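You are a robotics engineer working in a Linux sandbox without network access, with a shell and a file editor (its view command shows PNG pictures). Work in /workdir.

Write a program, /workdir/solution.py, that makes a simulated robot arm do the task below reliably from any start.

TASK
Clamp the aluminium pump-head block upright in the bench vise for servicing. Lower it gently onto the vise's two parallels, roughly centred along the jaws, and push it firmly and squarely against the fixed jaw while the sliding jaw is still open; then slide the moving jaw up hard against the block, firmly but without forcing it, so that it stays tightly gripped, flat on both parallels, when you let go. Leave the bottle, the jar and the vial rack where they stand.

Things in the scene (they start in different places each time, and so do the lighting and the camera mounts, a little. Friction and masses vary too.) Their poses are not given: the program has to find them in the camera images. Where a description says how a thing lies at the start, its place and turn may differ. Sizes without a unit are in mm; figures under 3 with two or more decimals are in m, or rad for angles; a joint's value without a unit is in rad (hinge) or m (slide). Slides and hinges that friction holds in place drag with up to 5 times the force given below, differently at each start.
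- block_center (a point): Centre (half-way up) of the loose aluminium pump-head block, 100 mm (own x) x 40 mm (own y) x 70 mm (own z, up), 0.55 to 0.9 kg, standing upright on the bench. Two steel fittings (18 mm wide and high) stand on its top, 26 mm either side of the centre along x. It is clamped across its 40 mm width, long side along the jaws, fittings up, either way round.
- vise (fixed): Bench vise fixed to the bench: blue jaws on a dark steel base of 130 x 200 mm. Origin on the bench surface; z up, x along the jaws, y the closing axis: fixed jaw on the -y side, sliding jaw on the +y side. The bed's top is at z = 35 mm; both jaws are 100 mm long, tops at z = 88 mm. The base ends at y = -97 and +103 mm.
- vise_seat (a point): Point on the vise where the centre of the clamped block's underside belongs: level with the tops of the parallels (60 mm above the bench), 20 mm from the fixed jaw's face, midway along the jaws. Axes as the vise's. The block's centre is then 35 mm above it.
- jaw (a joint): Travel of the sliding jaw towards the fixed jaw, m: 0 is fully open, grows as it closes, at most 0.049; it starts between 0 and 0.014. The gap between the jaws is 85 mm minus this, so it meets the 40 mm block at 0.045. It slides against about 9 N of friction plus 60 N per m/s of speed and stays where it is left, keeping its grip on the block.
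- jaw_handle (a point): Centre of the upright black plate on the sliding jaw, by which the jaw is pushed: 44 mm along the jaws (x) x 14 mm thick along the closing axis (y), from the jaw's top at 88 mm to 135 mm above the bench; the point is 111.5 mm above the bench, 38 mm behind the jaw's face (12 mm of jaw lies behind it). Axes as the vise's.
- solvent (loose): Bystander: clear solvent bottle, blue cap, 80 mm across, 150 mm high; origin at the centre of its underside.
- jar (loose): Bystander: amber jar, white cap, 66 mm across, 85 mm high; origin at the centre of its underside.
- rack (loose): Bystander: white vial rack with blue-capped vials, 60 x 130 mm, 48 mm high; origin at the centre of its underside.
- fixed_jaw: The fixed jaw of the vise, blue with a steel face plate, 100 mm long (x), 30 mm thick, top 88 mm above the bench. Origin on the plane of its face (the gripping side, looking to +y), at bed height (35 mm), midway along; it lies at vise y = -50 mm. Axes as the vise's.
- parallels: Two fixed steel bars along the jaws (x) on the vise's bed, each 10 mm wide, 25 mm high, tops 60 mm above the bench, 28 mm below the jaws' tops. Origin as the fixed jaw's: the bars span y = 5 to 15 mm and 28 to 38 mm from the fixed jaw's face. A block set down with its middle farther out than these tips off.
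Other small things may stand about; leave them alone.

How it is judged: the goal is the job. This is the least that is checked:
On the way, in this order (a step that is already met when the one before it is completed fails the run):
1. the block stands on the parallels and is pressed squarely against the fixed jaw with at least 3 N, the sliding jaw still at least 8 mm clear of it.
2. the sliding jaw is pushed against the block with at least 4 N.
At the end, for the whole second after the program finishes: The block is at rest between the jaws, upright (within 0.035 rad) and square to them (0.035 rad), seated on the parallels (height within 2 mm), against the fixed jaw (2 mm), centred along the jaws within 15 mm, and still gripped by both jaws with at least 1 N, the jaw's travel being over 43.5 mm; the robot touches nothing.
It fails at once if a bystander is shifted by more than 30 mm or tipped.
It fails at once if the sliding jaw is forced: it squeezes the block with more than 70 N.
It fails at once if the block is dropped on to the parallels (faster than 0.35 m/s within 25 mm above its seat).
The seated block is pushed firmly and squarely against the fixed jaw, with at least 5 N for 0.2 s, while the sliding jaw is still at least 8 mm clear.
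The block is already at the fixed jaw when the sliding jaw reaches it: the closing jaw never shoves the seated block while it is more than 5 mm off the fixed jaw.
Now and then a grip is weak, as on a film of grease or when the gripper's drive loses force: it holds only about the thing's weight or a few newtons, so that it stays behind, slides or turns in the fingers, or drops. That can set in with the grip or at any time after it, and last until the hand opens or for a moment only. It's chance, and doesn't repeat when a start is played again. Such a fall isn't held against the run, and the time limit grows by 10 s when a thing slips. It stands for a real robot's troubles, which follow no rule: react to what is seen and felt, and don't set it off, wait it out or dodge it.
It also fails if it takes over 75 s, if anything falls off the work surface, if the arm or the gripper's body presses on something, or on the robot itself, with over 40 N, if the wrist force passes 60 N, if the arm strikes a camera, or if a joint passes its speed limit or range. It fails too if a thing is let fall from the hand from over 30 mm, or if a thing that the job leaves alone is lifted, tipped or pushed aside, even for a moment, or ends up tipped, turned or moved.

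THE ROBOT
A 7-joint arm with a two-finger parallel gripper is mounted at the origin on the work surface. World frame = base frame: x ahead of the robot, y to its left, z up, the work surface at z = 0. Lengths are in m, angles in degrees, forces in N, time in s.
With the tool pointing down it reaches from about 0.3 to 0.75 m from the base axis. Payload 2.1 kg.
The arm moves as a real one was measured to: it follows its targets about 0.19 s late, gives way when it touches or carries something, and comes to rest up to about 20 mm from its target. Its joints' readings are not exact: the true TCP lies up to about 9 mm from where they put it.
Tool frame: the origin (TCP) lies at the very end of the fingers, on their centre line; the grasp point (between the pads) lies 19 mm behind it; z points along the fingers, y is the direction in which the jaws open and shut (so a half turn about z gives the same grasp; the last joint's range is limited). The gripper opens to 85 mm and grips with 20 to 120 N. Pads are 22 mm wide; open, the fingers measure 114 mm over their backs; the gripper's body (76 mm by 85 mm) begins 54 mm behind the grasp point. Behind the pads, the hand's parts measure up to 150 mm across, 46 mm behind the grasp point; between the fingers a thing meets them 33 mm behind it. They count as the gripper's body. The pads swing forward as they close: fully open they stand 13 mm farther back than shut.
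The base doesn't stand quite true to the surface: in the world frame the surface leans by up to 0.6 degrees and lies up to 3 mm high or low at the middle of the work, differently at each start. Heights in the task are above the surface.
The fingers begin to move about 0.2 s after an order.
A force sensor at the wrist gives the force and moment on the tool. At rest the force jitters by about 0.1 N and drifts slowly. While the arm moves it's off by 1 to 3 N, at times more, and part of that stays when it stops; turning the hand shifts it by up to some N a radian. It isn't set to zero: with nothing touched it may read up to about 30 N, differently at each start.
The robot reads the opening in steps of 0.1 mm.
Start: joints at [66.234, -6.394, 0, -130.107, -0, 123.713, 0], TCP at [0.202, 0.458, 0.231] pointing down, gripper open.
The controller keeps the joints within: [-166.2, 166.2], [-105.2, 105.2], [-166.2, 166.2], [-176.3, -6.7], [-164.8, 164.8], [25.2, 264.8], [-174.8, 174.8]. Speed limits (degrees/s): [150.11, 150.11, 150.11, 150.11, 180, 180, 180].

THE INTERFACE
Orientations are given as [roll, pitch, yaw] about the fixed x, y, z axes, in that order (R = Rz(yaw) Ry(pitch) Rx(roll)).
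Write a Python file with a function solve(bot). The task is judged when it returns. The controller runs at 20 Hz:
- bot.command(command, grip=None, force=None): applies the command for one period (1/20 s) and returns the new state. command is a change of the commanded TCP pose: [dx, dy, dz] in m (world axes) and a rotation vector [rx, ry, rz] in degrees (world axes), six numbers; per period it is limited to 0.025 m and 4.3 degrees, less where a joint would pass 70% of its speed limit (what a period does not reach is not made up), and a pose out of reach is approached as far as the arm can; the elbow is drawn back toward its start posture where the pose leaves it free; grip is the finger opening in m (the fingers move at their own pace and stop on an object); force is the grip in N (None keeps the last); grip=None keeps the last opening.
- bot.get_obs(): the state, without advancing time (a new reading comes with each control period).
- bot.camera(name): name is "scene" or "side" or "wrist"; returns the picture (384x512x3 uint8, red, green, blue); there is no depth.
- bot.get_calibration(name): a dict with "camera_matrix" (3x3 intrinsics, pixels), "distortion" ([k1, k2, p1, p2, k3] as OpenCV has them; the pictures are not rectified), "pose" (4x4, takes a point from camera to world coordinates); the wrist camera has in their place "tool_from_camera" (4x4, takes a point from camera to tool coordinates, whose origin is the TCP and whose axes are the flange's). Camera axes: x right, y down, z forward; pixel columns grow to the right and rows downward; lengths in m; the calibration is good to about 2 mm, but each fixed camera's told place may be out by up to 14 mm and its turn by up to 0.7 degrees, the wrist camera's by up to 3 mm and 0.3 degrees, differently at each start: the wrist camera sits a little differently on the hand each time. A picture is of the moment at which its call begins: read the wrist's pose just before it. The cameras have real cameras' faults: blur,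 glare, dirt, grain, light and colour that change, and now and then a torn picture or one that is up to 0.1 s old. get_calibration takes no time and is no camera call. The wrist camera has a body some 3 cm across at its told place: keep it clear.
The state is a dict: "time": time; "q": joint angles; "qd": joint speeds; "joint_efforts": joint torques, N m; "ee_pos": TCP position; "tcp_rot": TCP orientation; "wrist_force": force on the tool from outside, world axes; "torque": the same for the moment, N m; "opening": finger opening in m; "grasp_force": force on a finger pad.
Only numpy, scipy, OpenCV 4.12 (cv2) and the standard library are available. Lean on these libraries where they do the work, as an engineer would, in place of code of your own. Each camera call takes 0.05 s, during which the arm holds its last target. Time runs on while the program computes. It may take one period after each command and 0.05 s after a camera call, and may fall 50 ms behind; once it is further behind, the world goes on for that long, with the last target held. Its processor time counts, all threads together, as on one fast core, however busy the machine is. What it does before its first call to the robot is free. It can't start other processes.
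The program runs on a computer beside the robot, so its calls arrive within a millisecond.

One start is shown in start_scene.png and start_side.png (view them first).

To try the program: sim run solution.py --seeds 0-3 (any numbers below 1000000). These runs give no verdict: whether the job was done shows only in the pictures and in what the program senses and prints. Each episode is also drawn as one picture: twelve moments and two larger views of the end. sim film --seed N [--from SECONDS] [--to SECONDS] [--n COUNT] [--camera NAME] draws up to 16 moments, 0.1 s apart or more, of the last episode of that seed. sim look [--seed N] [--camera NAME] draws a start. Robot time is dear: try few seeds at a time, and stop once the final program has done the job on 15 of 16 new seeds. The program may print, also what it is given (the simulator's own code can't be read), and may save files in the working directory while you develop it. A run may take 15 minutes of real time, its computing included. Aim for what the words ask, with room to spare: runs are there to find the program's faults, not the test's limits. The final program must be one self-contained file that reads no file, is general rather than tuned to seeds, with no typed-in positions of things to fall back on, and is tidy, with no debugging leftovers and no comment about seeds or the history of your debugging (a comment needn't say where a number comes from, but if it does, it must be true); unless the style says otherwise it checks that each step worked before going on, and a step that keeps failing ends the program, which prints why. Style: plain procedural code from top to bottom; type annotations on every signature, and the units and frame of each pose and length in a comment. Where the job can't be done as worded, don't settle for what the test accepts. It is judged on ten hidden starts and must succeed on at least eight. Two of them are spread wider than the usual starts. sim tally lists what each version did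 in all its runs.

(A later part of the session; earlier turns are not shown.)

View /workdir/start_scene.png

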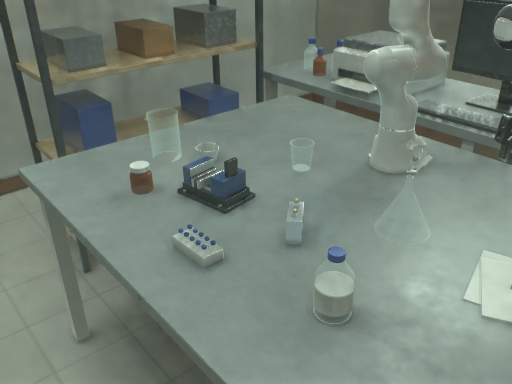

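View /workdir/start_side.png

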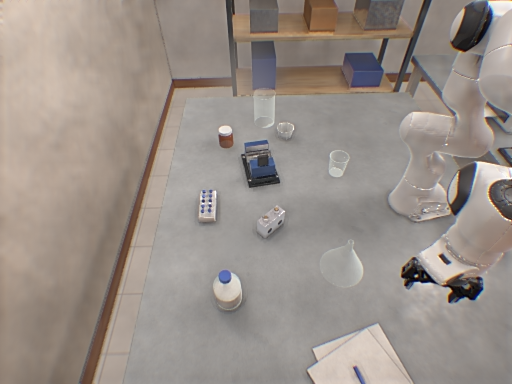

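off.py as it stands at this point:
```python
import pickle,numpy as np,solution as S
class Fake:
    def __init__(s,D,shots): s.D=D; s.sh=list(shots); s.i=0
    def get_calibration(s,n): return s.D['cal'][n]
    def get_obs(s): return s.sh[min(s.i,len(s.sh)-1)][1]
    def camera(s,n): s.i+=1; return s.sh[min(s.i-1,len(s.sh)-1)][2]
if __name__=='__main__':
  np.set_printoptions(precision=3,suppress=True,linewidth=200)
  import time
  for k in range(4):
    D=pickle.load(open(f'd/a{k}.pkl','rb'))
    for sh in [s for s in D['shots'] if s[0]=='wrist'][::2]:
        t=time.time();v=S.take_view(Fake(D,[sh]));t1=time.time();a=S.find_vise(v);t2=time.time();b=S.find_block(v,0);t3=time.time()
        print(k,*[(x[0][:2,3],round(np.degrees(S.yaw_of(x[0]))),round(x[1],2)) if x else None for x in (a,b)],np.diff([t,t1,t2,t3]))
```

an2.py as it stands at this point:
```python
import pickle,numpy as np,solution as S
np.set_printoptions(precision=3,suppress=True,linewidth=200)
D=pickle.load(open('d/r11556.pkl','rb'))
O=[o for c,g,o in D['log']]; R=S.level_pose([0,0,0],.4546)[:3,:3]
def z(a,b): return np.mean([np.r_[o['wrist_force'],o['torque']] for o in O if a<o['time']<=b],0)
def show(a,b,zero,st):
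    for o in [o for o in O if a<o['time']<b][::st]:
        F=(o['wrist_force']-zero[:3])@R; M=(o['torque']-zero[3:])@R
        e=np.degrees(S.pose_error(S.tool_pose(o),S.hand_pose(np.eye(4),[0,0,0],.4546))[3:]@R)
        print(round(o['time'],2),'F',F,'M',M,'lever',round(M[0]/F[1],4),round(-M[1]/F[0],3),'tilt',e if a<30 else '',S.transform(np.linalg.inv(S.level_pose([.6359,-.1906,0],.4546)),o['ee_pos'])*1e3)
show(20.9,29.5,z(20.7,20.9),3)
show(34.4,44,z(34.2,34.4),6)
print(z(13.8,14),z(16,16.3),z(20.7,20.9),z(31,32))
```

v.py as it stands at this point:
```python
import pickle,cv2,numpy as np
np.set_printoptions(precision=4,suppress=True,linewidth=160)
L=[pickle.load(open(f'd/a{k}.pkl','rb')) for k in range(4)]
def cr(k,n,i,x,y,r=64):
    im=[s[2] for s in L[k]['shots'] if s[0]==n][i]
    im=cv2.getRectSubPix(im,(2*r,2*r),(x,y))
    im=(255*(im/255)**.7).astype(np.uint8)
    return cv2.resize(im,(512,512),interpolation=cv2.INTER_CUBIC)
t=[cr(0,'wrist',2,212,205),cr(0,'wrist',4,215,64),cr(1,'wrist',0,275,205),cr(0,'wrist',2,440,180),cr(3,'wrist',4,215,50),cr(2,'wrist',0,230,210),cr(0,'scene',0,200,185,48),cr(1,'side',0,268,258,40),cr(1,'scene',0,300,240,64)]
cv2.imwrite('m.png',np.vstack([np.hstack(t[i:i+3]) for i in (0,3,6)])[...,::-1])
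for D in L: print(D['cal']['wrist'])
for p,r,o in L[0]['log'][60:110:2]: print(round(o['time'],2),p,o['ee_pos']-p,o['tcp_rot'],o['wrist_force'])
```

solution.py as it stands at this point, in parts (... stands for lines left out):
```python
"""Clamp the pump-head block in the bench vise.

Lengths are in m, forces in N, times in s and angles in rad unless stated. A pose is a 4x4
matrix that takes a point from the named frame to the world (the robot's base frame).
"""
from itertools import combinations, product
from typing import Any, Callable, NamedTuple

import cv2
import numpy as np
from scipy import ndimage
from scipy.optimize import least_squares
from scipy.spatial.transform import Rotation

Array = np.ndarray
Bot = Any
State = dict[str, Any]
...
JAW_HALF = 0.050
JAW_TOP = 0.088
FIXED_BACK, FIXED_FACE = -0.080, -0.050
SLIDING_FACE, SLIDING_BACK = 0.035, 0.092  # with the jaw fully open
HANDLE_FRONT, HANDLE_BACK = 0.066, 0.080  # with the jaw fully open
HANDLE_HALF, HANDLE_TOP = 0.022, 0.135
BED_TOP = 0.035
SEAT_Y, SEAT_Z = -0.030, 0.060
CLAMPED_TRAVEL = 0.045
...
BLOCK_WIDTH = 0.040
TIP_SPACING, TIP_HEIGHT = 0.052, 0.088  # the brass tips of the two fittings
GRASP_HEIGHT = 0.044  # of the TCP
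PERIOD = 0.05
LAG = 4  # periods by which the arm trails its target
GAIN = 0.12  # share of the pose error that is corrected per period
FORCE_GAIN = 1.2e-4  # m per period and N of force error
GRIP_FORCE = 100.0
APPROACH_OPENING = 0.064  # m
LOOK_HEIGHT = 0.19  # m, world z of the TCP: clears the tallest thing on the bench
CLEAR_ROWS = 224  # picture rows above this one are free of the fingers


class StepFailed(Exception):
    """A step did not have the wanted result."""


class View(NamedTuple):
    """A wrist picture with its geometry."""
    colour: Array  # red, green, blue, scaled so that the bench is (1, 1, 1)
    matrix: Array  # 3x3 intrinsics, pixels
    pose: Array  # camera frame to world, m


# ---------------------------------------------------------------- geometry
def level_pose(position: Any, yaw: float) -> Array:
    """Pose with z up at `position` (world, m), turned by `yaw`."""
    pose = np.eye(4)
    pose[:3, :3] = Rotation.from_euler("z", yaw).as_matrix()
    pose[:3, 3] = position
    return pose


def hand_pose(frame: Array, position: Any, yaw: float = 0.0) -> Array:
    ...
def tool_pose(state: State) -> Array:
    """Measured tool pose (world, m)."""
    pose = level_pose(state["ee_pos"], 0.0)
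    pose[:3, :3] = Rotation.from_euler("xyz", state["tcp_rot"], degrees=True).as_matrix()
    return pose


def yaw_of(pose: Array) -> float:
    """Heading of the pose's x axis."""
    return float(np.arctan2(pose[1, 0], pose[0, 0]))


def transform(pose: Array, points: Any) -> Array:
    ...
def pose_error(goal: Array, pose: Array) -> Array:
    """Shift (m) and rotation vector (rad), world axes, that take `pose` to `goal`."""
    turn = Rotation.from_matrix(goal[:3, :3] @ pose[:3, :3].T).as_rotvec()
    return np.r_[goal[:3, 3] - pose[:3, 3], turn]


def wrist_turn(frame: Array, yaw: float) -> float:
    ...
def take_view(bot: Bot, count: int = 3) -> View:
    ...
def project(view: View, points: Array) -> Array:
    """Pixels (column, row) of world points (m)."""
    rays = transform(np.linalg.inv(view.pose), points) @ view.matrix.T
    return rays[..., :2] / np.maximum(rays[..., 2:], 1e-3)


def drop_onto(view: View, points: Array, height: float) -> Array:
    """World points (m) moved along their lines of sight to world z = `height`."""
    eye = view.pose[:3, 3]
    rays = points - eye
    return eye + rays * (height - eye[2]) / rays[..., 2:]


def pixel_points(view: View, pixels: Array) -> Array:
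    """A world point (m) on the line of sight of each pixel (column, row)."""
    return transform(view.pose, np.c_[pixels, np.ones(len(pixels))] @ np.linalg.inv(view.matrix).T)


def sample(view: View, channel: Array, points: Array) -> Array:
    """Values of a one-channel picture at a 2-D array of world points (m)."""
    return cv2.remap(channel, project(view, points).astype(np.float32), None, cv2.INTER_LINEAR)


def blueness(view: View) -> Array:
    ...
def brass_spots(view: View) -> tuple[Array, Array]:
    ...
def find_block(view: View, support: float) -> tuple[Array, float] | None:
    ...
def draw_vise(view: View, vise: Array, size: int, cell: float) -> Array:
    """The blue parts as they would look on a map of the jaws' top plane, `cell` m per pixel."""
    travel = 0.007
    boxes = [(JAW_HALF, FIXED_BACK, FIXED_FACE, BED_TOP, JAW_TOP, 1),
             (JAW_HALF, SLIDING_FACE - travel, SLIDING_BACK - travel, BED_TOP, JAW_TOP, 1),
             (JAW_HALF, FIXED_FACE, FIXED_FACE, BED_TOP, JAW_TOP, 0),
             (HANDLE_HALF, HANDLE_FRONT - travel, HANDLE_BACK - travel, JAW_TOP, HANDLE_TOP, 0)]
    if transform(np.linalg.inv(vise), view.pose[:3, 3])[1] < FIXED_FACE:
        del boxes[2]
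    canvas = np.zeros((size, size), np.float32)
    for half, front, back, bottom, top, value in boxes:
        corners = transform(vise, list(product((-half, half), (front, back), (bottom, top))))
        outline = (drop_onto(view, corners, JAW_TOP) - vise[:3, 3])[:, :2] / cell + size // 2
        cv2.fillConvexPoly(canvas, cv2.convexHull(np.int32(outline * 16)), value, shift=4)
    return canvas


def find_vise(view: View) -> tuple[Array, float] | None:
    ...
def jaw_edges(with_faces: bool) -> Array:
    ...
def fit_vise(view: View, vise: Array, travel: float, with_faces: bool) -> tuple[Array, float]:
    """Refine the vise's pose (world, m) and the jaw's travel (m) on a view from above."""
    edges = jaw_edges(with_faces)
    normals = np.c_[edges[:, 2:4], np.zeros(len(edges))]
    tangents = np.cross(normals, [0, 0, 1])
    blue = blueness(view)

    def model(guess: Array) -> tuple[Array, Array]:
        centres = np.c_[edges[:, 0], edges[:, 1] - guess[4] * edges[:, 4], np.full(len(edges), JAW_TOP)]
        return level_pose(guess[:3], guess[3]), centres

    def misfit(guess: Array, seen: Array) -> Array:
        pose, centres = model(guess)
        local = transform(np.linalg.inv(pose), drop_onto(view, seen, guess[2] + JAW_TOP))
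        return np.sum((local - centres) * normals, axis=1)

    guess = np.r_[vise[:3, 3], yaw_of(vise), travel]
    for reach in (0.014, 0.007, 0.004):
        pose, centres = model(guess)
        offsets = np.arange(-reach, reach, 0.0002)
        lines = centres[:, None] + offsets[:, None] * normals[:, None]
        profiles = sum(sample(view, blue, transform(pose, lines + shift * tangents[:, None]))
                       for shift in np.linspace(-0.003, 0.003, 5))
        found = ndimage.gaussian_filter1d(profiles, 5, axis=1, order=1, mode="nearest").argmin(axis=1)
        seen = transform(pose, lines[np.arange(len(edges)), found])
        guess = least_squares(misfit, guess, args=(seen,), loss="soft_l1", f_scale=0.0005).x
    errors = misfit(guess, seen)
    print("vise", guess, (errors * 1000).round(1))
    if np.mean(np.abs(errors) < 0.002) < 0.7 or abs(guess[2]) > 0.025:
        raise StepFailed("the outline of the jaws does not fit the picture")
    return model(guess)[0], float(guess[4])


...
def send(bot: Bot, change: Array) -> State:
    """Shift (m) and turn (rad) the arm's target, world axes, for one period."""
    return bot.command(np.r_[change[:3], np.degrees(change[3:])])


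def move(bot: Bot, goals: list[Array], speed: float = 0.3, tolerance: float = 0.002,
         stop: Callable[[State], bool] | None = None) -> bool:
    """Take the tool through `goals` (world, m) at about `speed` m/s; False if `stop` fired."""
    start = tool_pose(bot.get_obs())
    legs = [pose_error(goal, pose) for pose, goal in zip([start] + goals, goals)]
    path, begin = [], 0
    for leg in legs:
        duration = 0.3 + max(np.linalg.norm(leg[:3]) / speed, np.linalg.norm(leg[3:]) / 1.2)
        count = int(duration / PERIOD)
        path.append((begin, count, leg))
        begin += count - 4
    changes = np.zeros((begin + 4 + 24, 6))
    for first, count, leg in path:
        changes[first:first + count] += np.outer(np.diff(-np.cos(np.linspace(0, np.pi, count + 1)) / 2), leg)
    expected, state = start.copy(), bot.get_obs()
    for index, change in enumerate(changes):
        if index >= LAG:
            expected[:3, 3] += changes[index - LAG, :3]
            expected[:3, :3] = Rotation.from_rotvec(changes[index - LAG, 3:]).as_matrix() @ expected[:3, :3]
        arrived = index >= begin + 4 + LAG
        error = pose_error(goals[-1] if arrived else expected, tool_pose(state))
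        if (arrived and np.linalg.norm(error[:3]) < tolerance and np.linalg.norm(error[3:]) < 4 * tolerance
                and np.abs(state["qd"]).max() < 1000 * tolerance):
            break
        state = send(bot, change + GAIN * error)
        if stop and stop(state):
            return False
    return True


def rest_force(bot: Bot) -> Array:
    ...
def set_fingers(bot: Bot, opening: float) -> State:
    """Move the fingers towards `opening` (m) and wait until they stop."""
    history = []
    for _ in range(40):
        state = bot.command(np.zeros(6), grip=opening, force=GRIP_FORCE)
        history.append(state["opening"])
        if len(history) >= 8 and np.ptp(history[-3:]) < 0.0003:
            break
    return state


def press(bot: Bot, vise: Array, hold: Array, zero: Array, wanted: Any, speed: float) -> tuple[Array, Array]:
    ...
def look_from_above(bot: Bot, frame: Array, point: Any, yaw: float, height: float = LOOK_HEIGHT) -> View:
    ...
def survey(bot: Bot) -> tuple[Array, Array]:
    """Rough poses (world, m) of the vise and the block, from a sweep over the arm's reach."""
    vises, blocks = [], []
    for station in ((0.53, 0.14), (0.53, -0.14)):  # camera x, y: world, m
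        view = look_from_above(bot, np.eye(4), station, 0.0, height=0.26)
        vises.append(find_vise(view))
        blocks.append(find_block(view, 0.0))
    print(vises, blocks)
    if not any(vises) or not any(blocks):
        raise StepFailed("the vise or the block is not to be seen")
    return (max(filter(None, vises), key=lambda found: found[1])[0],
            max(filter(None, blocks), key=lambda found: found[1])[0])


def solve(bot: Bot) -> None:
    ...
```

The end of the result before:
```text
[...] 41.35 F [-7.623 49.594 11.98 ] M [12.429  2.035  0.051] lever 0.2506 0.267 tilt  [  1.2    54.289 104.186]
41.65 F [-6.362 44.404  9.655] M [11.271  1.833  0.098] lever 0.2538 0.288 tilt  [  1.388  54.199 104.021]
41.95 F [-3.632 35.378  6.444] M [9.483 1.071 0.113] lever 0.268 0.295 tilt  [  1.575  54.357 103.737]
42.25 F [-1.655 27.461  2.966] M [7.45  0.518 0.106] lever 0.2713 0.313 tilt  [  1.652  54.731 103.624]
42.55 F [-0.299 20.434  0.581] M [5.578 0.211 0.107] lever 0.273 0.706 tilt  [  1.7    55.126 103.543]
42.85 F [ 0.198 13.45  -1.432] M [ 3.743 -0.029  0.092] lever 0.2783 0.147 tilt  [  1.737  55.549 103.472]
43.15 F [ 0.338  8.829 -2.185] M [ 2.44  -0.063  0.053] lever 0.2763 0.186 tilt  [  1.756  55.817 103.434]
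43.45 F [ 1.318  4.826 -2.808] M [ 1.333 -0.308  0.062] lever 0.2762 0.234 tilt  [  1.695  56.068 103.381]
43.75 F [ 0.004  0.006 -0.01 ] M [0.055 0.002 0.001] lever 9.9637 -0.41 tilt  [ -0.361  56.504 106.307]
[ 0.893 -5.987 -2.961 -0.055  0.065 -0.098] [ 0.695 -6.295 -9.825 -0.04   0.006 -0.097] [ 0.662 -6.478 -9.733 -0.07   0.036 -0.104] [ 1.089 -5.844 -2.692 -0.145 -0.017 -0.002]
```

```bash
cd /workdir; python3 - <<'E'
import pickle,numpy as np,solution as S
D=pickle.load(open('d/r11556.pkl','rb'));R=S.level_pose([0,0,0],.4546)[:3,:3]
for a,b in ((23.6,26.6),(37.7,40)):
    c=np.sum([c for c,g,o in D['log'] if a<o['time']<b],0); print(c[:3]@R,np.radians(c[3:])@R)
E
cat > solution.py <<'E'
"""Clamp the pump-head block in the bench vise.

The wrist camera finds the vise by its blue jaws and the block by the brass tips of its fittings.
The fixed jaw, the parallels and the end of the sliding jaw's travel are then found by touch.

Lengths are in m, forces in N, times in s and angles in rad unless stated. A pose is a 4x4
matrix that takes a point from the named frame to the world (the robot's base frame).
"""
from itertools import combinations, product
from typing import Any, Callable, NamedTuple

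import cv2
import numpy as np
from scipy import ndimage
from scipy.optimize import least_squares
from scipy.spatial.transform import Rotation

Array = np.ndarray
Bot = Any
State = dict[str, Any]

# Vise frame (m): origin on the bench, x along the jaws, y from fixed to sliding jaw, z up.
JAW_HALF, JAW_TOP, BED_TOP = 0.050, 0.088, 0.035
FIXED_BACK, FIXED_FACE = -0.080, -0.050
SLIDING_FACE, SLIDING_BACK = 0.035, 0.085  # with the jaw fully open
HANDLE_FRONT, HANDLE_BACK = 0.066, 0.080  # with the jaw fully open
HANDLE_HALF, HANDLE_TOP = 0.022, 0.135
FACE_PLATE = 0.003  # bare steel between a jaw's face and its blue paint
SEAT_Y, SEAT_Z = -0.030, 0.060
START_TRAVEL, CLAMPED_TRAVEL = 0.007, 0.045
ENTRY_GAP = 0.013  # between block and fixed jaw on the way down
PUSH_HEIGHT = 0.111  # of the TCP on the handle

# Block frame (m): origin at the centre of the underside, x along its length, z up.
BLOCK_WIDTH = 0.040
TIP_SPACING, TIP_HEIGHT = 0.052, 0.088  # the brass tips of the two fittings
GRASP_HEIGHT = 0.044  # of the TCP

# World frame (m).
STATIONS = ((0.53, 0.14), (0.53, -0.14), (0.62, -0.25), (0.62, 0.25), (0.42, 0.0))  # camera x, y
SURVEY_HEIGHT = 0.26  # of the TCP
LOOK_HEIGHT = 0.19  # of the TCP: clears the bottle
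CARRY_HEIGHT = 0.16  # of the block's underside: clears the bottle and the handle

# Hand (tool frame, m).
OPEN = 0.072
PAD_HALF = 0.011
SENSOR_OFFSET = 0.274  # from the force sensor to the TCP, along z
CLEAR_ROWS = 224  # rows of the wrist picture above this one are free of the fingers

# Forces (N).
GRIP_FORCE = 100.0
SEAT_FORCE = 24.0  # block against the fixed jaw
SQUEEZE = 22.0  # on the handle, on top of the slide's friction
WRIST_LIMIT = 54.0

# Control.
PERIOD = 0.05
LAG = 3  # periods by which the arm trails its target
KP, KI, KD = 0.5, 0.1, 1.0  # on the pose error, per period
FORCE_GAIN = 1.8e-4  # m per period and N
MOMENT_GAIN = 0.006  # rad per period and N m
BRACE = 1.5  # rad per m: turn of the target that keeps the hand upright as it loads a rigid stop
SLIP_PIXELS = 4.0
ATTEMPTS = 4
NAN = float("nan")


class StepFailed(Exception):
    """A step did not have the wanted result."""


class View(NamedTuple):
    """A wrist picture with its geometry."""
    colour: Array  # red, green, blue, scaled so that the bench is (1, 1, 1)
    matrix: Array  # 3x3 intrinsics, pixels
    pose: Array  # camera frame to world, m
    tool: Array  # tool frame to world, m


class Grip(NamedTuple):
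    """How the block hangs in the hand."""
    tip_pixel: Array  # column, row of the brass tip nearest the camera
    base: Array  # centre of the block's underside: tool frame, m
    weight: float  # N


# ---------------------------------------------------------------- geometry

def level_pose(position: Any, yaw: float) -> Array:
    """Pose with z up at `position` (world, m), turned by `yaw`."""
    pose = np.eye(4)
    pose[:3, :3] = Rotation.from_euler("z", yaw).as_matrix()
    pose[:3, 3] = position
    return pose


def yaw_of(pose: Array) -> float:
    """Heading of the pose's x axis."""
    return float(np.arctan2(pose[1, 0], pose[0, 0]))


def hand_pose(frame: Array, position: Any, yaw: float = 0.0) -> Array:
    """World pose of the tool pointing down at `position` (m) and `yaw` in `frame`.

    Of the two equivalent half turns, this is the one with the last joint nearer mid-range.
    """
    if np.cos(yaw_of(frame) + yaw - np.arctan2(frame[1, 3], frame[0, 3])) < 0:
        yaw += np.pi
    return frame @ level_pose(position, yaw) @ np.diag([1.0, -1.0, -1.0, 1.0])


def at_height(pose: Array, height: float) -> Array:
    """The same pose at world z = `height` (m)."""
    moved = pose.copy()
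    moved[2, 3] = height
    return moved


def tool_pose(state: State) -> Array:
    """Measured tool pose (world, m)."""
    pose = level_pose(state["ee_pos"], 0.0)
    pose[:3, :3] = Rotation.from_euler("xyz", state["tcp_rot"], degrees=True).as_matrix()
    return pose


def to_world(frame: Array, points: Any) -> Array:
    """Points (..., 3; m) of `frame` in the world."""
    return np.asarray(points) @ frame[:3, :3].T + frame[:3, 3]


def to_frame(frame: Array, points: Array) -> Array:
    """World points (..., 3; m) in `frame`."""
    return (points - frame[:3, 3]) @ frame[:3, :3]


def pose_error(goal: Array, pose: Array) -> Array:
    """Shift (m) and rotation vector (rad), world axes, that take `pose` to `goal`."""
    turn = Rotation.from_matrix(goal[:3, :3] @ pose[:3, :3].T).as_rotvec()
    return np.r_[goal[:3, 3] - pose[:3, 3], turn]


# ---------------------------------------------------------------- vision

def take_view(bot: Bot) -> View:
    """Median of three wrist pictures, which removes grain and torn frames."""
    calibration = bot.get_calibration("wrist")
    first = bot.camera("wrist")
    tool = tool_pose(bot.get_obs())
    picture = np.sort([first, bot.camera("wrist"), bot.camera("wrist")], axis=0)[1]
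    picture = cv2.undistort(picture, calibration["camera_matrix"], calibration["distortion"])
    colour = cv2.GaussianBlur(cv2.medianBlur(picture, 3).astype(np.float32), (0, 0), 0.6)
    bench = np.median(colour[:CLEAR_ROWS:4, ::4].reshape(-1, 3), axis=0)
    return View(colour / np.maximum(bench, 1.0), calibration["camera_matrix"],
                tool @ calibration["tool_from_camera"], tool)


def project(view: View, points: Array) -> Array:
    """Pixels (column, row) of world points (m)."""
    rays = to_frame(view.pose, points) @ view.matrix.T
    return rays[..., :2] / np.maximum(rays[..., 2:], 1e-3)


def sight_points(view: View, pixels: Array) -> Array:
    """A world point (m) on the line of sight of each pixel (column, row)."""
    return to_world(view.pose, np.c_[pixels, np.ones(len(pixels))] @ np.linalg.inv(view.matrix).T)


def drop_onto(view: View, points: Array, height: float) -> Array:
    """World points (m) moved along their lines of sight to world z = `height`."""
    eye = view.pose[:3, 3]
    rays = points - eye
    return eye + rays * (height - eye[2]) / rays[..., 2:]


def sample(view: View, channel: Array, points: Array) -> Array:
    """Values of a one-channel picture at a 2-D array of world points (m)."""
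    return cv2.remap(channel, project(view, points).astype(np.float32), None, cv2.INTER_LINEAR)


def brass_spots(view: View, radius: int) -> tuple[Array, Array]:
    """Pixels (column, row) and strengths of yellow spots that fit within `radius` pixels."""
    red, green, blue = cv2.split(view.colour)
    yellow = (0.75 * red + 0.25 * green - blue) / ((red + green + blue) / 3 + 0.25)
    yellow = cv2.GaussianBlur(np.maximum(yellow, -0.03), (0, 0), radius / 6)
    size = 2 * radius + 1
    ring = cv2.circle(np.zeros((size, size), np.uint8), (radius, radius), radius, 1)
    contrast = yellow - cv2.dilate(yellow, ring)
    peaks = np.argwhere((yellow == cv2.dilate(yellow, np.ones((size, size)))) & (contrast > 0.05))
    pixels, strengths = [], []
    for row, column in peaks:
        patch = cv2.getRectSubPix(yellow, (size, size), (int(column), int(row)))
        weight = np.maximum(patch - yellow[row, column] + contrast[row, column] / 2, 0)
        pixels.append(np.add(ndimage.center_of_mass(weight)[::-1], (column - radius, row - radius)))
        strengths.append(contrast[row, column])
    return np.reshape(pixels, (-1, 2)), np.array(strengths)


def find_block(view: View, lowest: float, highest: float) -> tuple[Array, float] | None:
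    """Pose (world, m) and match of the upright block, its underside between two world heights.

    The apparent spacing of the two brass tips gives their distance from the camera.
    """
    eye = view.pose[:3, 3]
    level = (lowest + highest) / 2 + TIP_HEIGHT
    pixels, strengths = brass_spots(view, round(0.012 * view.matrix[0, 0] / (eye[2] - level)) + 1)
    tips = drop_onto(view, sight_points(view, pixels), level)
    best = None
    for pair in map(list, combinations(np.argsort(-strengths)[:10], 2)):
        span = tips[pair[0]] - tips[pair[1]]
        scale = TIP_SPACING / max(np.linalg.norm(span), 1e-6)
        base = eye + (tips[pair].mean(axis=0) - eye) * scale - [0, 0, TIP_HEIGHT]
        match = float(strengths[pair].min())
        if lowest < base[2] < highest and match > (best[1] if best else 0.08):
            best = level_pose(base, np.arctan2(span[1], span[0])), match
    return best


def held_tip(view: View) -> Array | None:
    """Pixel (column, row) of the nearer brass tip of a block that is between the fingers."""
    expected = project(view, to_world(view.tool, [-TIP_SPACING / 2, 0, GRASP_HEIGHT - TIP_HEIGHT]))
    pixels, strengths = brass_spots(view, 18)
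    strengths = strengths * (np.linalg.norm(pixels - expected, axis=1) < 36)
    return pixels[strengths.argmax()] if np.any(strengths > 0.1) else None


def tool_point(view: View, pixel: Array, axis: int, value: float) -> Array:
    """The point (tool frame, m) seen at `pixel` that has `value` on the given tool axis."""
    eye = to_frame(view.tool, view.pose[:3, 3])
    ray = to_frame(view.tool, sight_points(view, pixel[None])[0]) - eye
    return eye + ray * (value - eye[axis]) / ray[axis]


def draw_vise(view: View, vise: Array, size: int, cell: float) -> Array:
    """The blue parts as they would look on a map of the jaws' top plane, `cell` m per pixel."""
    boxes = [(JAW_HALF, FIXED_BACK, FIXED_FACE, BED_TOP, JAW_TOP, 1),
             (JAW_HALF, SLIDING_FACE - START_TRAVEL, SLIDING_BACK - START_TRAVEL, BED_TOP, JAW_TOP, 1),
             (HANDLE_HALF, HANDLE_FRONT - START_TRAVEL, HANDLE_BACK - START_TRAVEL, JAW_TOP, HANDLE_TOP, 0)]
    if to_frame(vise, view.pose[:3, 3])[1] > FIXED_FACE:
        boxes.insert(1, (JAW_HALF, FIXED_FACE, FIXED_FACE, BED_TOP, JAW_TOP, 0))
    canvas = np.zeros((size, size), np.float32)
    for half, front, back, bottom, top, value in boxes:
        corners = to_world(vise, list(product((-half, half), (front, back), (bottom, top))))
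        outline = (drop_onto(view, corners, JAW_TOP) - vise[:3, 3])[:, :2] / cell + size // 2
        cv2.fillConvexPoly(canvas, cv2.convexHull(np.int32(outline * 16)), value, shift=4)
    return canvas


def find_vise(view: View) -> tuple[Array, float] | None:
    """Rough pose (world, m) and match of the open vise, from the shape of its blue jaws."""
    cell, reach, size, slack = 0.004, 120, 71, 14  # m per map pixel, then map pixels
    red, green, blue = cv2.split(view.colour)
    paint = np.clip((blue - red) / ((red + green + blue) / 3 + 0.5), 0, 0.5)
    paint[CLEAR_ROWS + 20:] = 0
    steps = np.arange(-reach, reach + 1) * cell
    grid = np.dstack([*np.meshgrid(view.pose[0, 3] + steps, view.pose[1, 3] + steps),
                      np.full((len(steps),) * 2, JAW_TOP)])
    top_view = sample(view, paint, grid)
    column, row = cv2.minMaxLoc(cv2.blur(np.maximum(top_view - 0.15, 0), (41, 41)))[3]
    patch = cv2.getRectSubPix(top_view, (size + 2 * slack,) * 2, (column, row))
    centre = grid[row, column] * [1, 1, 0]
    best = None
    for yaw in np.radians(np.arange(0, 360, 4)):
        drawing = draw_vise(view, level_pose(centre, yaw), size, cell)
        _, match, _, at = cv2.minMaxLoc(cv2.matchTemplate(patch, drawing, cv2.TM_CCOEFF_NORMED))
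        if match > (best[1] if best else 0.55):
            best = level_pose(centre + np.r_[np.subtract(at, slack) * cell, 0], yaw), match
    return best


def jaw_edges(empty: bool) -> Array:
    """Pieces of the blue jaw tops' outline: x, y (vise frame, m), outward normal, 1 if it slides.

    A block in the vise hides the inner edges, so only an `empty` vise has them.
    """
    along = np.linspace(-0.040, 0.040, 9)
    edges = [(x, FIXED_BACK, 0, -1, 0) for x in along]
    edges += [(x, SLIDING_BACK, 0, 1, 1) for x in (-0.042, -0.037, 0.037, 0.042)]
    for side in (-1, 1):
        edges += [(side * JAW_HALF, y, side, 0, 0) for y in (-0.074, -0.069, -0.064)]
        edges += [(side * JAW_HALF, y, side, 0, 1) for y in (0.054, 0.062, 0.070, 0.078)]
    if empty:
        edges += [(x, FIXED_FACE - FACE_PLATE, 0, 1, 0) for x in along]
        edges += [(x, SLIDING_FACE + FACE_PLATE, 0, -1, 1) for x in along]
    return np.array(edges)


def fit_vise(view: View, vise: Array, travel: float, empty: bool) -> tuple[Array, float]:
    """Refine the vise's pose (world, m) and the jaw's travel (m) on a view from above."""
    edges = jaw_edges(empty)
    normals = np.c_[edges[:, 2:4], np.zeros(len(edges))]
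    tangents = np.cross(normals, [0, 0, 1])
    paint = view.colour[..., 2] - view.colour[..., 0]

    def model(guess: Array) -> tuple[Array, Array]:
        """Vise pose (world, m) and edge centres (vise frame, m) for x, y, z, yaw, travel."""
        ys = edges[:, 1] - guess[4] * edges[:, 4]
        return level_pose(guess[:3], guess[3]), np.c_[edges[:, 0], ys, np.full(len(ys), JAW_TOP)]

    def misfit(guess: Array, seen: Array) -> Array:
        """Distances (m) of the `seen` world points from the model's edges."""
        pose, centres = model(guess)
        local = to_frame(pose, drop_onto(view, seen, guess[2] + JAW_TOP))
        return np.sum((local - centres) * normals, axis=1)

    guess = np.r_[vise[:3, 3], yaw_of(vise), travel]
    for reach in (0.014, 0.007, 0.004):
        pose, centres = model(guess)
        lines = centres[:, None] + np.arange(-reach, reach, 0.0002)[:, None] * normals[:, None]
        profiles = sum(sample(view, paint, to_world(pose, lines + shift * tangents[:, None]))
                       for shift in np.linspace(-0.003, 0.003, 5))
        slopes = ndimage.gaussian_filter1d(profiles, 5, axis=1, order=1, mode="nearest")
        seen = to_world(pose, lines[np.arange(len(edges)), slopes.argmin(axis=1)])
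        guess = least_squares(misfit, guess, args=(seen,), loss="soft_l1", f_scale=0.0005).x
    if np.mean(np.abs(misfit(guess, seen)) < 0.002) < 0.7 or abs(guess[2]) > 0.02:
        raise StepFailed("the outline of the jaws does not fit the picture")
    return model(guess)[0], float(guess[4])


# ---------------------------------------------------------------- motion

def send(bot: Bot, change: Array) -> State:
    """Shift (m) and turn (rad) the arm's target, world axes, for one period."""
    return bot.command(np.r_[change[:3], np.degrees(change[3:])])


def move(bot: Bot, goals: list[Array], speed: float = 0.3, tolerance: float = 0.003,
         stop: Callable[[State], bool] | None = None) -> bool:
    """Take the tool through `goals` (world, m) at about `speed` m/s; False if `stop` fired."""
    overlap, settle = 4, 16  # periods
    state = bot.get_obs()
    expected = tool_pose(state)
    changes = np.zeros((overlap, 6))
    for start, goal in zip([expected] + goals, goals):
        leg = pose_error(goal, start)
        duration = 0.3 + max(np.linalg.norm(leg[:3]) / speed, np.linalg.norm(leg[3:]) / 1.1)
        shares = np.diff(-np.cos(np.linspace(0, np.pi, int(duration / PERIOD) + 1)) / 2)
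        changes = np.pad(changes, ((0, len(shares) - overlap), (0, 0)))
        changes[-len(shares):] += np.outer(shares, leg)
    arrival = len(changes) + LAG
    changes = np.pad(changes, ((0, LAG + settle), (0, 0)))
    last = before_last = np.zeros(6)
    for index, change in enumerate(changes):
        if index > LAG:
            due = changes[index - LAG - 1]
            expected[:3, 3] += due[:3]
            expected[:3, :3] = Rotation.from_rotvec(due[3:]).as_matrix() @ expected[:3, :3]
        error = pose_error(goals[-1] if index >= arrival else expected, tool_pose(state))
        still = np.linalg.norm((error - before_last)[:3]) < tolerance / 3
        if index > arrival and still and np.linalg.norm(error * [1, 1, 1, 0.15, 0.15, 0.15]) < tolerance:
            break
        state = send(bot, change + KI * error + KP * (error - last) + KD * (error - 2 * last + before_last))
        last, before_last = error, last
        if stop and stop(state):
            return False
    return True


def rest_wrench(bot: Bot) -> Array:
    """Wrist force (N) and moment (N m), world axes, averaged while the arm stands still."""
    states = [send(bot, np.zeros(6)) for _ in range(4)]
    return np.mean([np.r_[state["wrist_force"], state["torque"]] for state in states], axis=0)


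def move_guarded(bot: Bot, goal: Array, speed: float, limit: float) -> bool:
    """Move to `goal` (world, m); False if the wrist force changes by over `limit` N on the way."""
    zero = bot.get_obs()["wrist_force"]
    return move(bot, [goal], speed, stop=lambda state: np.linalg.norm(state["wrist_force"] - zero) > limit)


def set_fingers(bot: Bot, opening: float) -> None:
    """Move the fingers towards `opening` (m) and wait until they stop."""
    history = []
    for _ in range(40):
        history.append(bot.command(np.zeros(6), grip=opening, force=GRIP_FORCE)["opening"])
        if len(history) >= 8 and np.ptp(history[-3:]) < 0.0003:
            break


def holds_block(state: State) -> bool:
    """Whether the fingers stand at the block's width."""
    return abs(state["opening"] - BLOCK_WIDTH) < 0.005


def push(bot: Bot, frame: Array, hold: Array, zero: Array, wanted: Any, speed: float,
         braced: bool = False, turn: Array | None = None) -> tuple[Array, Array]:
    """One period of force control; returns the TCP's position (m) and the force, both in `frame`.

    The force on the tool, less the wrench `zero`, is led to `wanted` (axes of `frame`) at up to
    `speed` m/s. Along axes where that is NaN the tool keeps to `hold` (world, m), and so does
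    its orientation unless a `turn` (world axes) is given. `braced` is for a rigid stop.
    """
    state = bot.get_obs()
    axes = frame[:3, :3]
    error = pose_error(hold, tool_pose(state))
    force = (state["wrist_force"] - zero[:3]) @ axes
    pushing = np.nan_to_num(np.clip(FORCE_GAIN * (force - wanted), -speed * PERIOD, speed * PERIOD))
    holding = np.isnan(wanted) * (KI * error[:3] @ axes + 0.4 * FORCE_GAIN * force)
    if turn is None:
        turn = 1.3 * KI * error[3:]
    if braced:
        turn = turn + BRACE * np.cross(axes @ pushing, [0, 0, 1])
    state = send(bot, np.r_[axes @ (pushing + holding), turn])
    return to_frame(frame, state["ee_pos"]), (state["wrist_force"] - zero[:3]) @ axes


def push_until(bot: Bot, frame: Array, hold: Array, zero: Array, wanted: Any, speed: float,
               done: Callable[[Array, Array], bool], timeout: float, braced: bool = False) -> Array | None:
    """Push until `done(position, force)`; the TCP's position (`frame`, m), or None on timeout."""
    for _ in range(round(timeout / PERIOD)):
        position, force = push(bot, frame, hold, zero, wanted, speed, braced)
        if done(position, force):
            return position
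    return None


def unload(bot: Bot, frame: Array, zero: Array, wanted: Any) -> None:
    """Relax the arm in contact to the force `wanted` (axes of `frame`), so it cannot spring away."""
    push_until(bot, frame, tool_pose(bot.get_obs()), zero, wanted, 0.07,
               lambda _, force: np.linalg.norm(force - wanted) < 1.8, 4.0, braced=True)


# ---------------------------------------------------------------- steps

def look_from_above(bot: Bot, frame: Array, point: Any, yaw: float = 0.0,
                    height: float = LOOK_HEIGHT) -> View:
    """Look with the camera over `point` (x, y in `frame`, m) and the TCP at world z = `height`."""
    goal = at_height(hand_pose(frame, [*point, 0], yaw), height)
    goal[:2, 3] -= (goal[:3, :3] @ bot.get_calibration("wrist")["tool_from_camera"][:3, 3])[:2]
    here = tool_pose(bot.get_obs())
    rise = [at_height(here, LOOK_HEIGHT)] if here[2, 3] < LOOK_HEIGHT - 0.02 else []
    move(bot, rise + [goal], tolerance=0.008)
    return take_view(bot)


def survey(bot: Bot) -> tuple[Array, Array]:
    """Rough poses (world, m) of the vise and the block, from a sweep over the arm's reach."""
    vises, blocks = [], []
    for count, station in enumerate(STATIONS, 1):
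        view = look_from_above(bot, np.eye(4), station, height=SURVEY_HEIGHT)
        vises.append(find_vise(view))
        blocks.append(find_block(view, -0.03, 0.03))
        if count >= 2 and any(vises) and any(blocks):
            return (max(filter(None, vises), key=lambda found: found[1])[0],
                    max(filter(None, blocks), key=lambda found: found[1])[0])
    raise StepFailed("the vise is not to be seen" if any(blocks) else "no upright block is to be seen")


def measure_vise(bot: Bot, vise: Array) -> tuple[Array, float]:
    """Pose (world, m) of the empty vise and its jaw's travel (m), from above the rough pose."""
    for _ in range(ATTEMPTS):
        view = look_from_above(bot, vise, (0, -0.01))
        found = find_vise(view)
        if not found:
            continue
        vise = found[0]
        if np.linalg.norm(to_frame(vise, view.pose[:3, 3])[:2] - [0, -0.01]) < 0.03:
            try:
                return fit_vise(view, vise, START_TRAVEL, empty=True)
            except StepFailed as why:
                print(f"Looking again: {why}.")
    raise StepFailed("the vise cannot be measured")


def measure_block(bot: Bot, near: Array) -> Array:
    """Pose (world, m) of the upright block, on the bench or the vise, looked for around `near`."""
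    for point, height in (((0, 0), LOOK_HEIGHT), ((-0.04, 0.04), SURVEY_HEIGHT), ((0.04, -0.04), SURVEY_HEIGHT)):
        found = find_block(look_from_above(bot, near, point, height=height), -0.02, JAW_TOP + 0.015)
        if found:
            return found[0]
    raise StepFailed("no upright block is to be seen; it may have toppled")


def pick_up(bot: Bot, block: Array) -> Grip:
    """Grip the block that stands at `block` (world, m) and lift it just clear."""
    above = hand_pose(block, (0, 0, TIP_HEIGHT + 0.025))
    move(bot, [at_height(above, max(above[2, 3], LOOK_HEIGHT - 0.02)), above], tolerance=0.005)
    found = find_block(take_view(bot), block[2, 3] - 0.015, block[2, 3] + 0.015)
    if found and np.linalg.norm(found[0][:2, 3] - block[:2, 3]) < 0.02:
        block = found[0]
    grasp = hand_pose(block, (0, 0, GRASP_HEIGHT))
    if not move_guarded(bot, grasp, 0.08, 8.0):
        raise StepFailed("the fingers met something on the way down to the block")
    empty = rest_wrench(bot)
    set_fingers(bot, 0.0)
    view = take_view(bot)
    tip = held_tip(view)
    if tip is None or not holds_block(bot.get_obs()):
        raise StepFailed("the fingers did not close on the block")
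    depth = view.tool[2, 3] - block[2, 3]
    base = tool_point(view, tip, 2, depth - TIP_HEIGHT) + [TIP_SPACING / 2, 0, TIP_HEIGHT]
    move(bot, [at_height(view.tool, view.tool[2, 3] + 0.018)], 0.06, tolerance=0.008)
    grip = Grip(tip, base, float(empty[2] - rest_wrench(bot)[2]))
    if grip.weight < 3.0 or has_slipped(bot, grip):
        set_down(bot, view.tool, empty)
        raise StepFailed("the block slipped as it was lifted")
    return grip


def has_slipped(bot: Bot, grip: Grip) -> bool:
    """Whether the block has moved in the fingers since it was gripped."""
    tip = held_tip(take_view(bot))
    return tip is None or np.linalg.norm(tip - grip.tip_pixel) > SLIP_PIXELS


def set_down(bot: Bot, lowest: Array, empty: Array) -> None:
    """Lower the hand, at most to `lowest` (world, m), until the wrist reads as when `empty`."""
    push_until(bot, np.eye(4), lowest, empty, (NAN, NAN, 3.0), 0.03,
               lambda position, force: force[2] > 0 or position[2] < lowest[2, 3], 3.0)


def holding_pose(vise: Array, grip: Grip, gap: float, height: float) -> Array:
    """Tool pose (world, m) with the block `gap` m off the fixed jaw, its underside at vise z = `height`."""
    return hand_pose(vise, (0, SEAT_Y + gap, height)) @ level_pose(-grip.base, 0.0)


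def carry_into_vise(bot: Bot, vise: Array, grip: Grip) -> Grip:
    """Bring the block between the jaws, just above the parallels; returns how it then hangs."""
    here = tool_pose(bot.get_obs())
    hover = holding_pose(vise, grip, ENTRY_GAP, JAW_TOP + 0.025)
    if np.linalg.norm(here[:2, 3] - hover[:2, 3]) > 0.025 or here[2, 3] < hover[2, 3] - 0.05:
        height = CARRY_HEIGHT + grip.base[2]
        path = [at_height(here, height), at_height(hover, height), hover]
        move(bot, path, 0.22, tolerance=0.004, stop=lambda state: not holds_block(state))
    view = take_view(bot)
    tip = held_tip(view)
    if tip is None or not holds_block(bot.get_obs()):
        raise StepFailed("the block slipped out of the fingers")
    depth = tool_point(view, tip, 0, grip.base[0] - TIP_SPACING / 2)[2] + TIP_HEIGHT
    grip = grip._replace(base=np.r_[grip.base[:2], np.clip(depth, grip.base[2], grip.base[2] + 0.025)])
    if move_guarded(bot, holding_pose(vise, grip, ENTRY_GAP, SEAT_Z + 0.012), 0.05, 12.0):
        return grip
    if to_frame(vise, bot.get_obs()["ee_pos"])[2] - grip.base[2] < JAW_TOP - 0.008 or has_slipped(bot, grip):
        return grip
    empty = rest_wrench(bot)
    height = CARRY_HEIGHT + grip.base[2]
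    move(bot, [at_height(hover, height), at_height(here, height), here], 0.22)
    empty = rest_wrench(bot) + [0, 0, grip.weight, 0, 0, 0]
    set_down(bot, at_height(here, here[2, 3] - 0.025), empty)
    raise StepFailed("the block met a jaw on its way into the vise")


def square_up(bot: Bot, vise: Array, grip: Grip, zero: Array, wanted: Any) -> float:
    """Keep pressing while the hand yields to the contact moment, until the block lies flat.

    Returns the least force (N) towards the fixed jaw during the last half second.
    """
    start = tool_pose(bot.get_obs())
    lever = SENSOR_OFFSET + grip.base[2] - (JAW_TOP - SEAT_Z) / 2  # m, sensor to mid-face
    forces = []
    for _ in range(30):
        state = bot.get_obs()
        tool = tool_pose(state)
        moment = state["torque"] - zero[3:] - np.cross(lever * tool[:3, 2], state["wrist_force"] - zero[:3])
        drift = pose_error(start, tool)[3:]
        turn = np.where(np.abs(drift) < 0.05, MOMENT_GAIN * np.clip(moment, -0.5, 0.5), KI * drift)
        forces.append(push(bot, vise, start, zero, wanted, 0.03, braced=True, turn=turn)[1][1])
    return float(min(forces[-10:]))


def seat_block(bot: Bot, vise: Array, grip: Grip) -> None:
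    """Feel for the fixed jaw, lower the block along it on to the parallels and press it home."""
    zero = rest_wrench(bot)
    hold = holding_pose(vise, grip, 0.0, SEAT_Z + 0.012)
    seat = to_frame(vise, hold[:3, 3]) - [0, 0, 0.012]  # TCP when seated: vise frame, m
    standing = grip.weight + 3.0
    push_until(bot, vise, hold, zero, (NAN, 8.0, NAN), 0.025,
               lambda position, force: force[1] > 3.0 or position[1] < seat[1] - 0.012, 3.0)
    landed = push_until(bot, vise, hold, zero, (NAN, 2.5, standing), 0.025,
                        lambda position, force: force[2] > grip.weight or position[2] < seat[2] - 0.012, 4.0)
    problem = None
    if has_slipped(bot, grip):
        problem = "the block moved in the fingers on its way to the parallels"
    elif landed is None or np.abs(landed - seat).max() > 0.012:
        problem = "the block did not come to rest at the fixed jaw"
    else:
        wanted = (0.0, SEAT_FORCE, standing)
        push_until(bot, vise, hold, zero, wanted, 0.045, lambda position, force:
                   force[1] > SEAT_FORCE - 4 or np.abs(position - landed).max() > 0.008, 3.0, braced=True)
        if has_slipped(bot, grip) or square_up(bot, vise, grip, zero, wanted) < SEAT_FORCE - 7:
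            problem = "the block could not be pressed firmly against the fixed jaw"
    unload(bot, vise, zero, (0.0, 1.0, grip.weight))
    if problem:
        raise StepFailed(problem)


def inspect(bot: Bot, vise: Array, travel: float) -> tuple[Array, float]:
    """Check from above that the block is seated; returns the vise's pose (world, m) and travel (m)."""
    problem = ""
    for point in ((0, -0.018), (0.012, -0.03)):
        view = look_from_above(bot, vise, point, np.pi / 2)
        try:
            seen, seen_travel = fit_vise(view, vise, travel, empty=False)
        except StepFailed as why:
            problem = str(why)
            continue
        found = find_block(view, seen[2, 3] + SEAT_Z - 0.012, seen[2, 3] + SEAT_Z + 0.012)
        if not found:
            problem = "the block is not standing on the parallels"
            continue
        along, gap, _ = to_frame(seen, found[0][:3, 3]) - [0, SEAT_Y, 0]
        skew = np.sin(yaw_of(found[0]) - yaw_of(seen))
        print(f"Seen: block {along * 1e3:+.1f} mm along the jaws, {gap * 1e3:+.1f} mm off the fixed jaw, "
              f"{abs(skew):.3f} rad askew; jaw travel {seen_travel * 1e3:.1f} mm.")
        if abs(along) < 0.012 and abs(gap) < 0.0035 and abs(skew) < 0.04:
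            return seen, seen_travel
        problem = "the block is not centred and square at the fixed jaw"
    raise StepFailed(problem)


def load_vise(bot: Bot, vise: Array, travel: float, block: Array) -> tuple[Array, float]:
    """Seat the block, gripping it afresh after a slip; returns the vise's pose (world, m) and travel (m)."""
    for _ in range(ATTEMPTS):
        block = measure_block(bot, block)
        try:
            grip = carry_into_vise(bot, vise, pick_up(bot, block))
            seat_block(bot, vise, grip)
            set_fingers(bot, OPEN)
            return inspect(bot, vise, travel)
        except StepFailed as why:
            print(f"Trying again: {why}.")
            set_fingers(bot, OPEN)
            hand = tool_pose(bot.get_obs())
            block = level_pose(hand[:3, 3], yaw_of(hand))
    raise StepFailed(f"the block is not seated after {ATTEMPTS} attempts")


def close_jaw(bot: Bot, vise: Array, travel: float) -> float | None:
    """Push the handle with the shut fingers until the jaw squeezes the block.

    Returns the squeeze (N): the last push less the slide's friction; None if the jaw never slid.
    """
    bot.command(np.zeros(6), grip=0.0)
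    hold = hand_pose(vise, (0, HANDLE_BACK - travel + PAD_HALF + 0.014, PUSH_HEIGHT), np.pi / 2)
    move(bot, [at_height(hold, LOOK_HEIGHT - 0.015)], tolerance=0.008)
    if not move_guarded(bot, hold, 0.09, 8.0):
        raise StepFailed("the fingers met something on the way down to the handle")
    zero = rest_wrench(bot)
    track, sliding, target = [], [], WRIST_LIMIT
    friction, force = None, np.zeros(3)
    for _ in range(round(13.0 / PERIOD)):
        wanted = min(target, np.sqrt(max(WRIST_LIMIT ** 2 - force[0] ** 2 - force[2] ** 2, 0.0)))
        position, force = push(bot, vise, hold, zero, (NAN, wanted, NAN), 0.04)
        track.append((position[1], force[1]))
        recent = np.array(track[-6:])
        advance = recent[0, 0] - recent[-1, 0]
        if advance > 0.002 and recent[:, 1].min() > 5.0:
            sliding.append(recent[:, 1].mean())
        if len(sliding) >= 6:
            friction = float(np.median(sliding))
            target = friction + SQUEEZE
        wrist_yields = np.linalg.norm(pose_error(hold, tool_pose(bot.get_obs()))[3:]) > 0.07
        if wrist_yields or (advance < 0.0004 and recent[:, 1].min() > wanted - 2.0):
            break
    pushed = max(np.array(track)[:, 1][-6:])
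    unload(bot, vise, zero, (0.0, 0.0, 0.0))
    back = tool_pose(bot.get_obs())
    back[:3, 3] += 0.010 * vise[:3, 1]
    move(bot, [back], 0.1, tolerance=0.012)
    return None if friction is None else float(pushed - friction)


def clamp(bot: Bot, vise: Array, travel: float) -> None:
    """Close the jaw on the seated block and check by force and by eye that it grips."""
    for _ in range(2):
        squeeze = close_jaw(bot, vise, travel)
        moved = 0.0 if squeeze is None else CLAMPED_TRAVEL - travel
        vise, travel = inspect(bot, vise, travel + moved)
        if travel > CLAMPED_TRAVEL - 0.003 and squeeze is not None and squeeze > 5.0:
            print(f"Clamped, with about {squeeze:.0f} N of squeeze.")
            return
    raise StepFailed("the sliding jaw could not be pushed hard against the block")


def solve(bot: Bot) -> None:
    """Find the vise and the block, seat the block and close the jaw on it."""
    bot.command(np.zeros(6), grip=OPEN, force=GRIP_FORCE)
    try:
        vise, block = survey(bot)
        vise, travel = measure_vise(bot, vise)
        vise, travel = load_vise(bot, vise, travel, block)
        clamp(bot, vise, travel)
    except StepFailed as why:
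        print(f"Stopped: {why}.")
E
cat >> wrap.txt <<'E'

def _trace(name):
    f=globals()[name]
    def short(r):
        if isinstance(r,np.ndarray) and r.shape==(4,4): return f'[{r[0,3]*1e3:.1f} {r[1,3]*1e3:.1f} {r[2,3]*1e3:.1f} {np.degrees(yaw_of(r)):.1f}]'
        if isinstance(r,tuple): return ' '.join(short(x) for x in r)
        if isinstance(r,float): return f'{r:.4f}'
        return str(r)
    def g(*a,**k):
        r=f(*a,**k); b=a[0]
        print(f"  {b.get_obs()['time']:.1f}" if hasattr(b,'get_obs') else '      ',name,short(r)); return r
    globals()[name]=g
np.set_printoptions(precision=4,suppress=True)
for n in 'find_vise find_block fit_vise pick_up carry_into_vise push_until square_up move_guarded close_jaw'.split(): _trace(n)
E
cat > an3.py <<'E'
import pickle,numpy as np,solution as S,time
from off import Fake
np.set_printoptions(precision=4,suppress=True,linewidth=200)
D=pickle.load(open('d/r11556.pkl','rb'))
V=[S.take_view(Fake(D,D['shots'][i:i+3])) for i in range(0,len(D['shots']),3)]
f=lambda r:r and (r[0][:3,3],round(np.degrees(S.yaw_of(r[0])),2),round(r[1],4))
for i,v in enumerate(V):
    t=time.time();b=S.find_block(v,-.02,.1);t1=time.time();h=S.held_tip(v);print(i,f(b),h,np.sort(S.brass_spots(v,10)[1])[::-1][:6],t1-t,time.time()-t1)
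a=S.fit_vise(V[2],S.find_vise(V[2])[0],.007,True);print(f(a))
print(f(S.fit_vise(V[2],a[0],.007,False)))
for i,t in ((8,0),(9,.045)):
    r=S.fit_vise(V[i],a[0],t,False);print(f(r),S.to_frame(r[0],S.find_block(V[i],.04,.08)[0][:3,3]))
for k in range(4):
    D=pickle.load(open(f'd/a{k}.pkl','rb'))
    for sh in [s for s in D['shots'] if s[0]=='wrist'][::2]:
        v=S.take_view(Fake(D,[sh]));print(k,f(S.find_block(v,-.03,.03)),np.sort(S.brass_spots(v,9)[1])[::-1][:6])
E
python3 an3.py
```

```text
[-0.00575131 -0.03807311  0.00087941] [-0.06579935 -0.0080092   0.00982261]
[-0.00226074 -0.06124387  0.00479774] [-0.10019158 -0.04311228 -0.00649782]
0 (array([ 0.5484,  0.1285, -0.0007]), np.float64(-135.53), 0.2334) None [0.2393 0.2155 0.1192 0.0753] 0.007753133773803711 0.0067691802978515625
1 (array([ 0.5422,  0.1293, -0.0099]), np.float64(44.17), 0.2723) None [0.2899 0.2608 0.088  0.0782 0.0746] 0.0026166439056396484 0.005513668060302734
2 (array([ 0.5404,  0.1373, -0.012 ]), np.float64(-136.27), 0.2073) None [0.2446 0.2272 0.1268 0.0837 0.0813 0.0791] 0.0029854774475097656 0.005636692047119141
3 (array([0.55  , 0.1329, 0.0003]), np.float64(-134.64), 0.3521) None [0.4555 0.3921 0.1195 0.0798] 0.002767801284790039 0.0058078765869140625
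4 None [234.3802 223.471 ] [0.4578 0.0826] 0.007529258728027344 0.005678653717041016
5 (array([0.5288, 0.0881, 0.087 ]), np.float64(171.83), 0.0952) [234.4    223.4596] [0.437  0.0874] 0.0058116912841796875 0.005638837814331055
6 None [234.3536 223.2745] [0.4231 0.0762 0.0528] 0.0031113624572753906 0.005466938018798828
7 (array([ 0.609 , -0.2546,  0.0849]), np.float64(91.11), 0.0833) [234.3703 223.728 ] [0.3418 0.0658] 0.0041446685791015625 0.005578279495239258
8 (array([ 0.642 , -0.2083,  0.0604]), np.float64(26.14), 0.5622) None [0.6112 0.6006 0.074  0.053 ] 0.0029332637786865234 0.005675792694091797
9 (array([ 0.6424, -0.2088,  0.0604]), np.float64(26.01), 0.5755) None [0.6165 0.6131 0.1583 0.074 ] 0.0028696060180664062 0.005557060241699219
(array([ 0.6345, -0.1876, -0.0035]), np.float64(25.83), 0.0001)
(array([ 0.6351, -0.1895, -0.0097]), np.float64(25.78), -0.0046)
(array([ 0.6347, -0.1822, -0.0097]), np.float64(25.88), -0.005) [-0.0048 -0.0266  0.0701]
(array([ 0.635 , -0.1824, -0.0089]), np.float64(26.09), 0.0405) [-0.005  -0.0269  0.0692]
0 (array([ 0.4951,  0.188 , -0.0042]), np.float64(171.0), 0.309) [0.3591 0.309  0.1102]
0 (array([ 0.4871,  0.1854, -0.01  ]), np.float64(172.24), 0.3754) [0.408  0.3754]
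0 None [0.0835 0.0641 0.0569]
1 (array([ 0.5449, -0.1073, -0.0008]), np.float64(-173.08), 0.2952) [0.3422 0.2952 0.1355 0.0674 0.0629]
1 (array([ 0.5396, -0.1099, -0.006 ]), np.float64(-172.56), 0.2789) [0.3269 0.2789 0.1724 0.0726 0.0633]
1 (array([ 0.5396, -0.1066, -0.0021]), np.float64(7.5), 0.3684) [0.3922 0.371  0.188 ]
2 (array([ 0.5489,  0.1321, -0.0008]), np.float64(-134.45), 0.2904) [0.337  0.2904 0.1163 0.0905]
2 (array([ 0.5423,  0.1323, -0.0082]), np.float64(45.91), 0.3244) [0.3909 0.3244 0.127  0.0818]
2 (array([0.5456, 0.1338, 0.0006]), np.float64(46.51), 0.2384) [0.3618 0.2529 0.0895]
3 (array([ 0.5522, -0.1871,  0.0055]), np.float64(153.81), 0.3536) [0.4037 0.3763 0.3679 0.3536 0.2736 0.2274]
3 (array([ 0.5465, -0.1919, -0.0016]), np.float64(-25.69), 0.2678) [0.3357 0.2871 0.2678 0.2101 0.1064]
3 (array([ 0.5499, -0.1894,  0.0031]), np.float64(-25.77), 0.4785) [0.5056 0.4863 0.0627]
```

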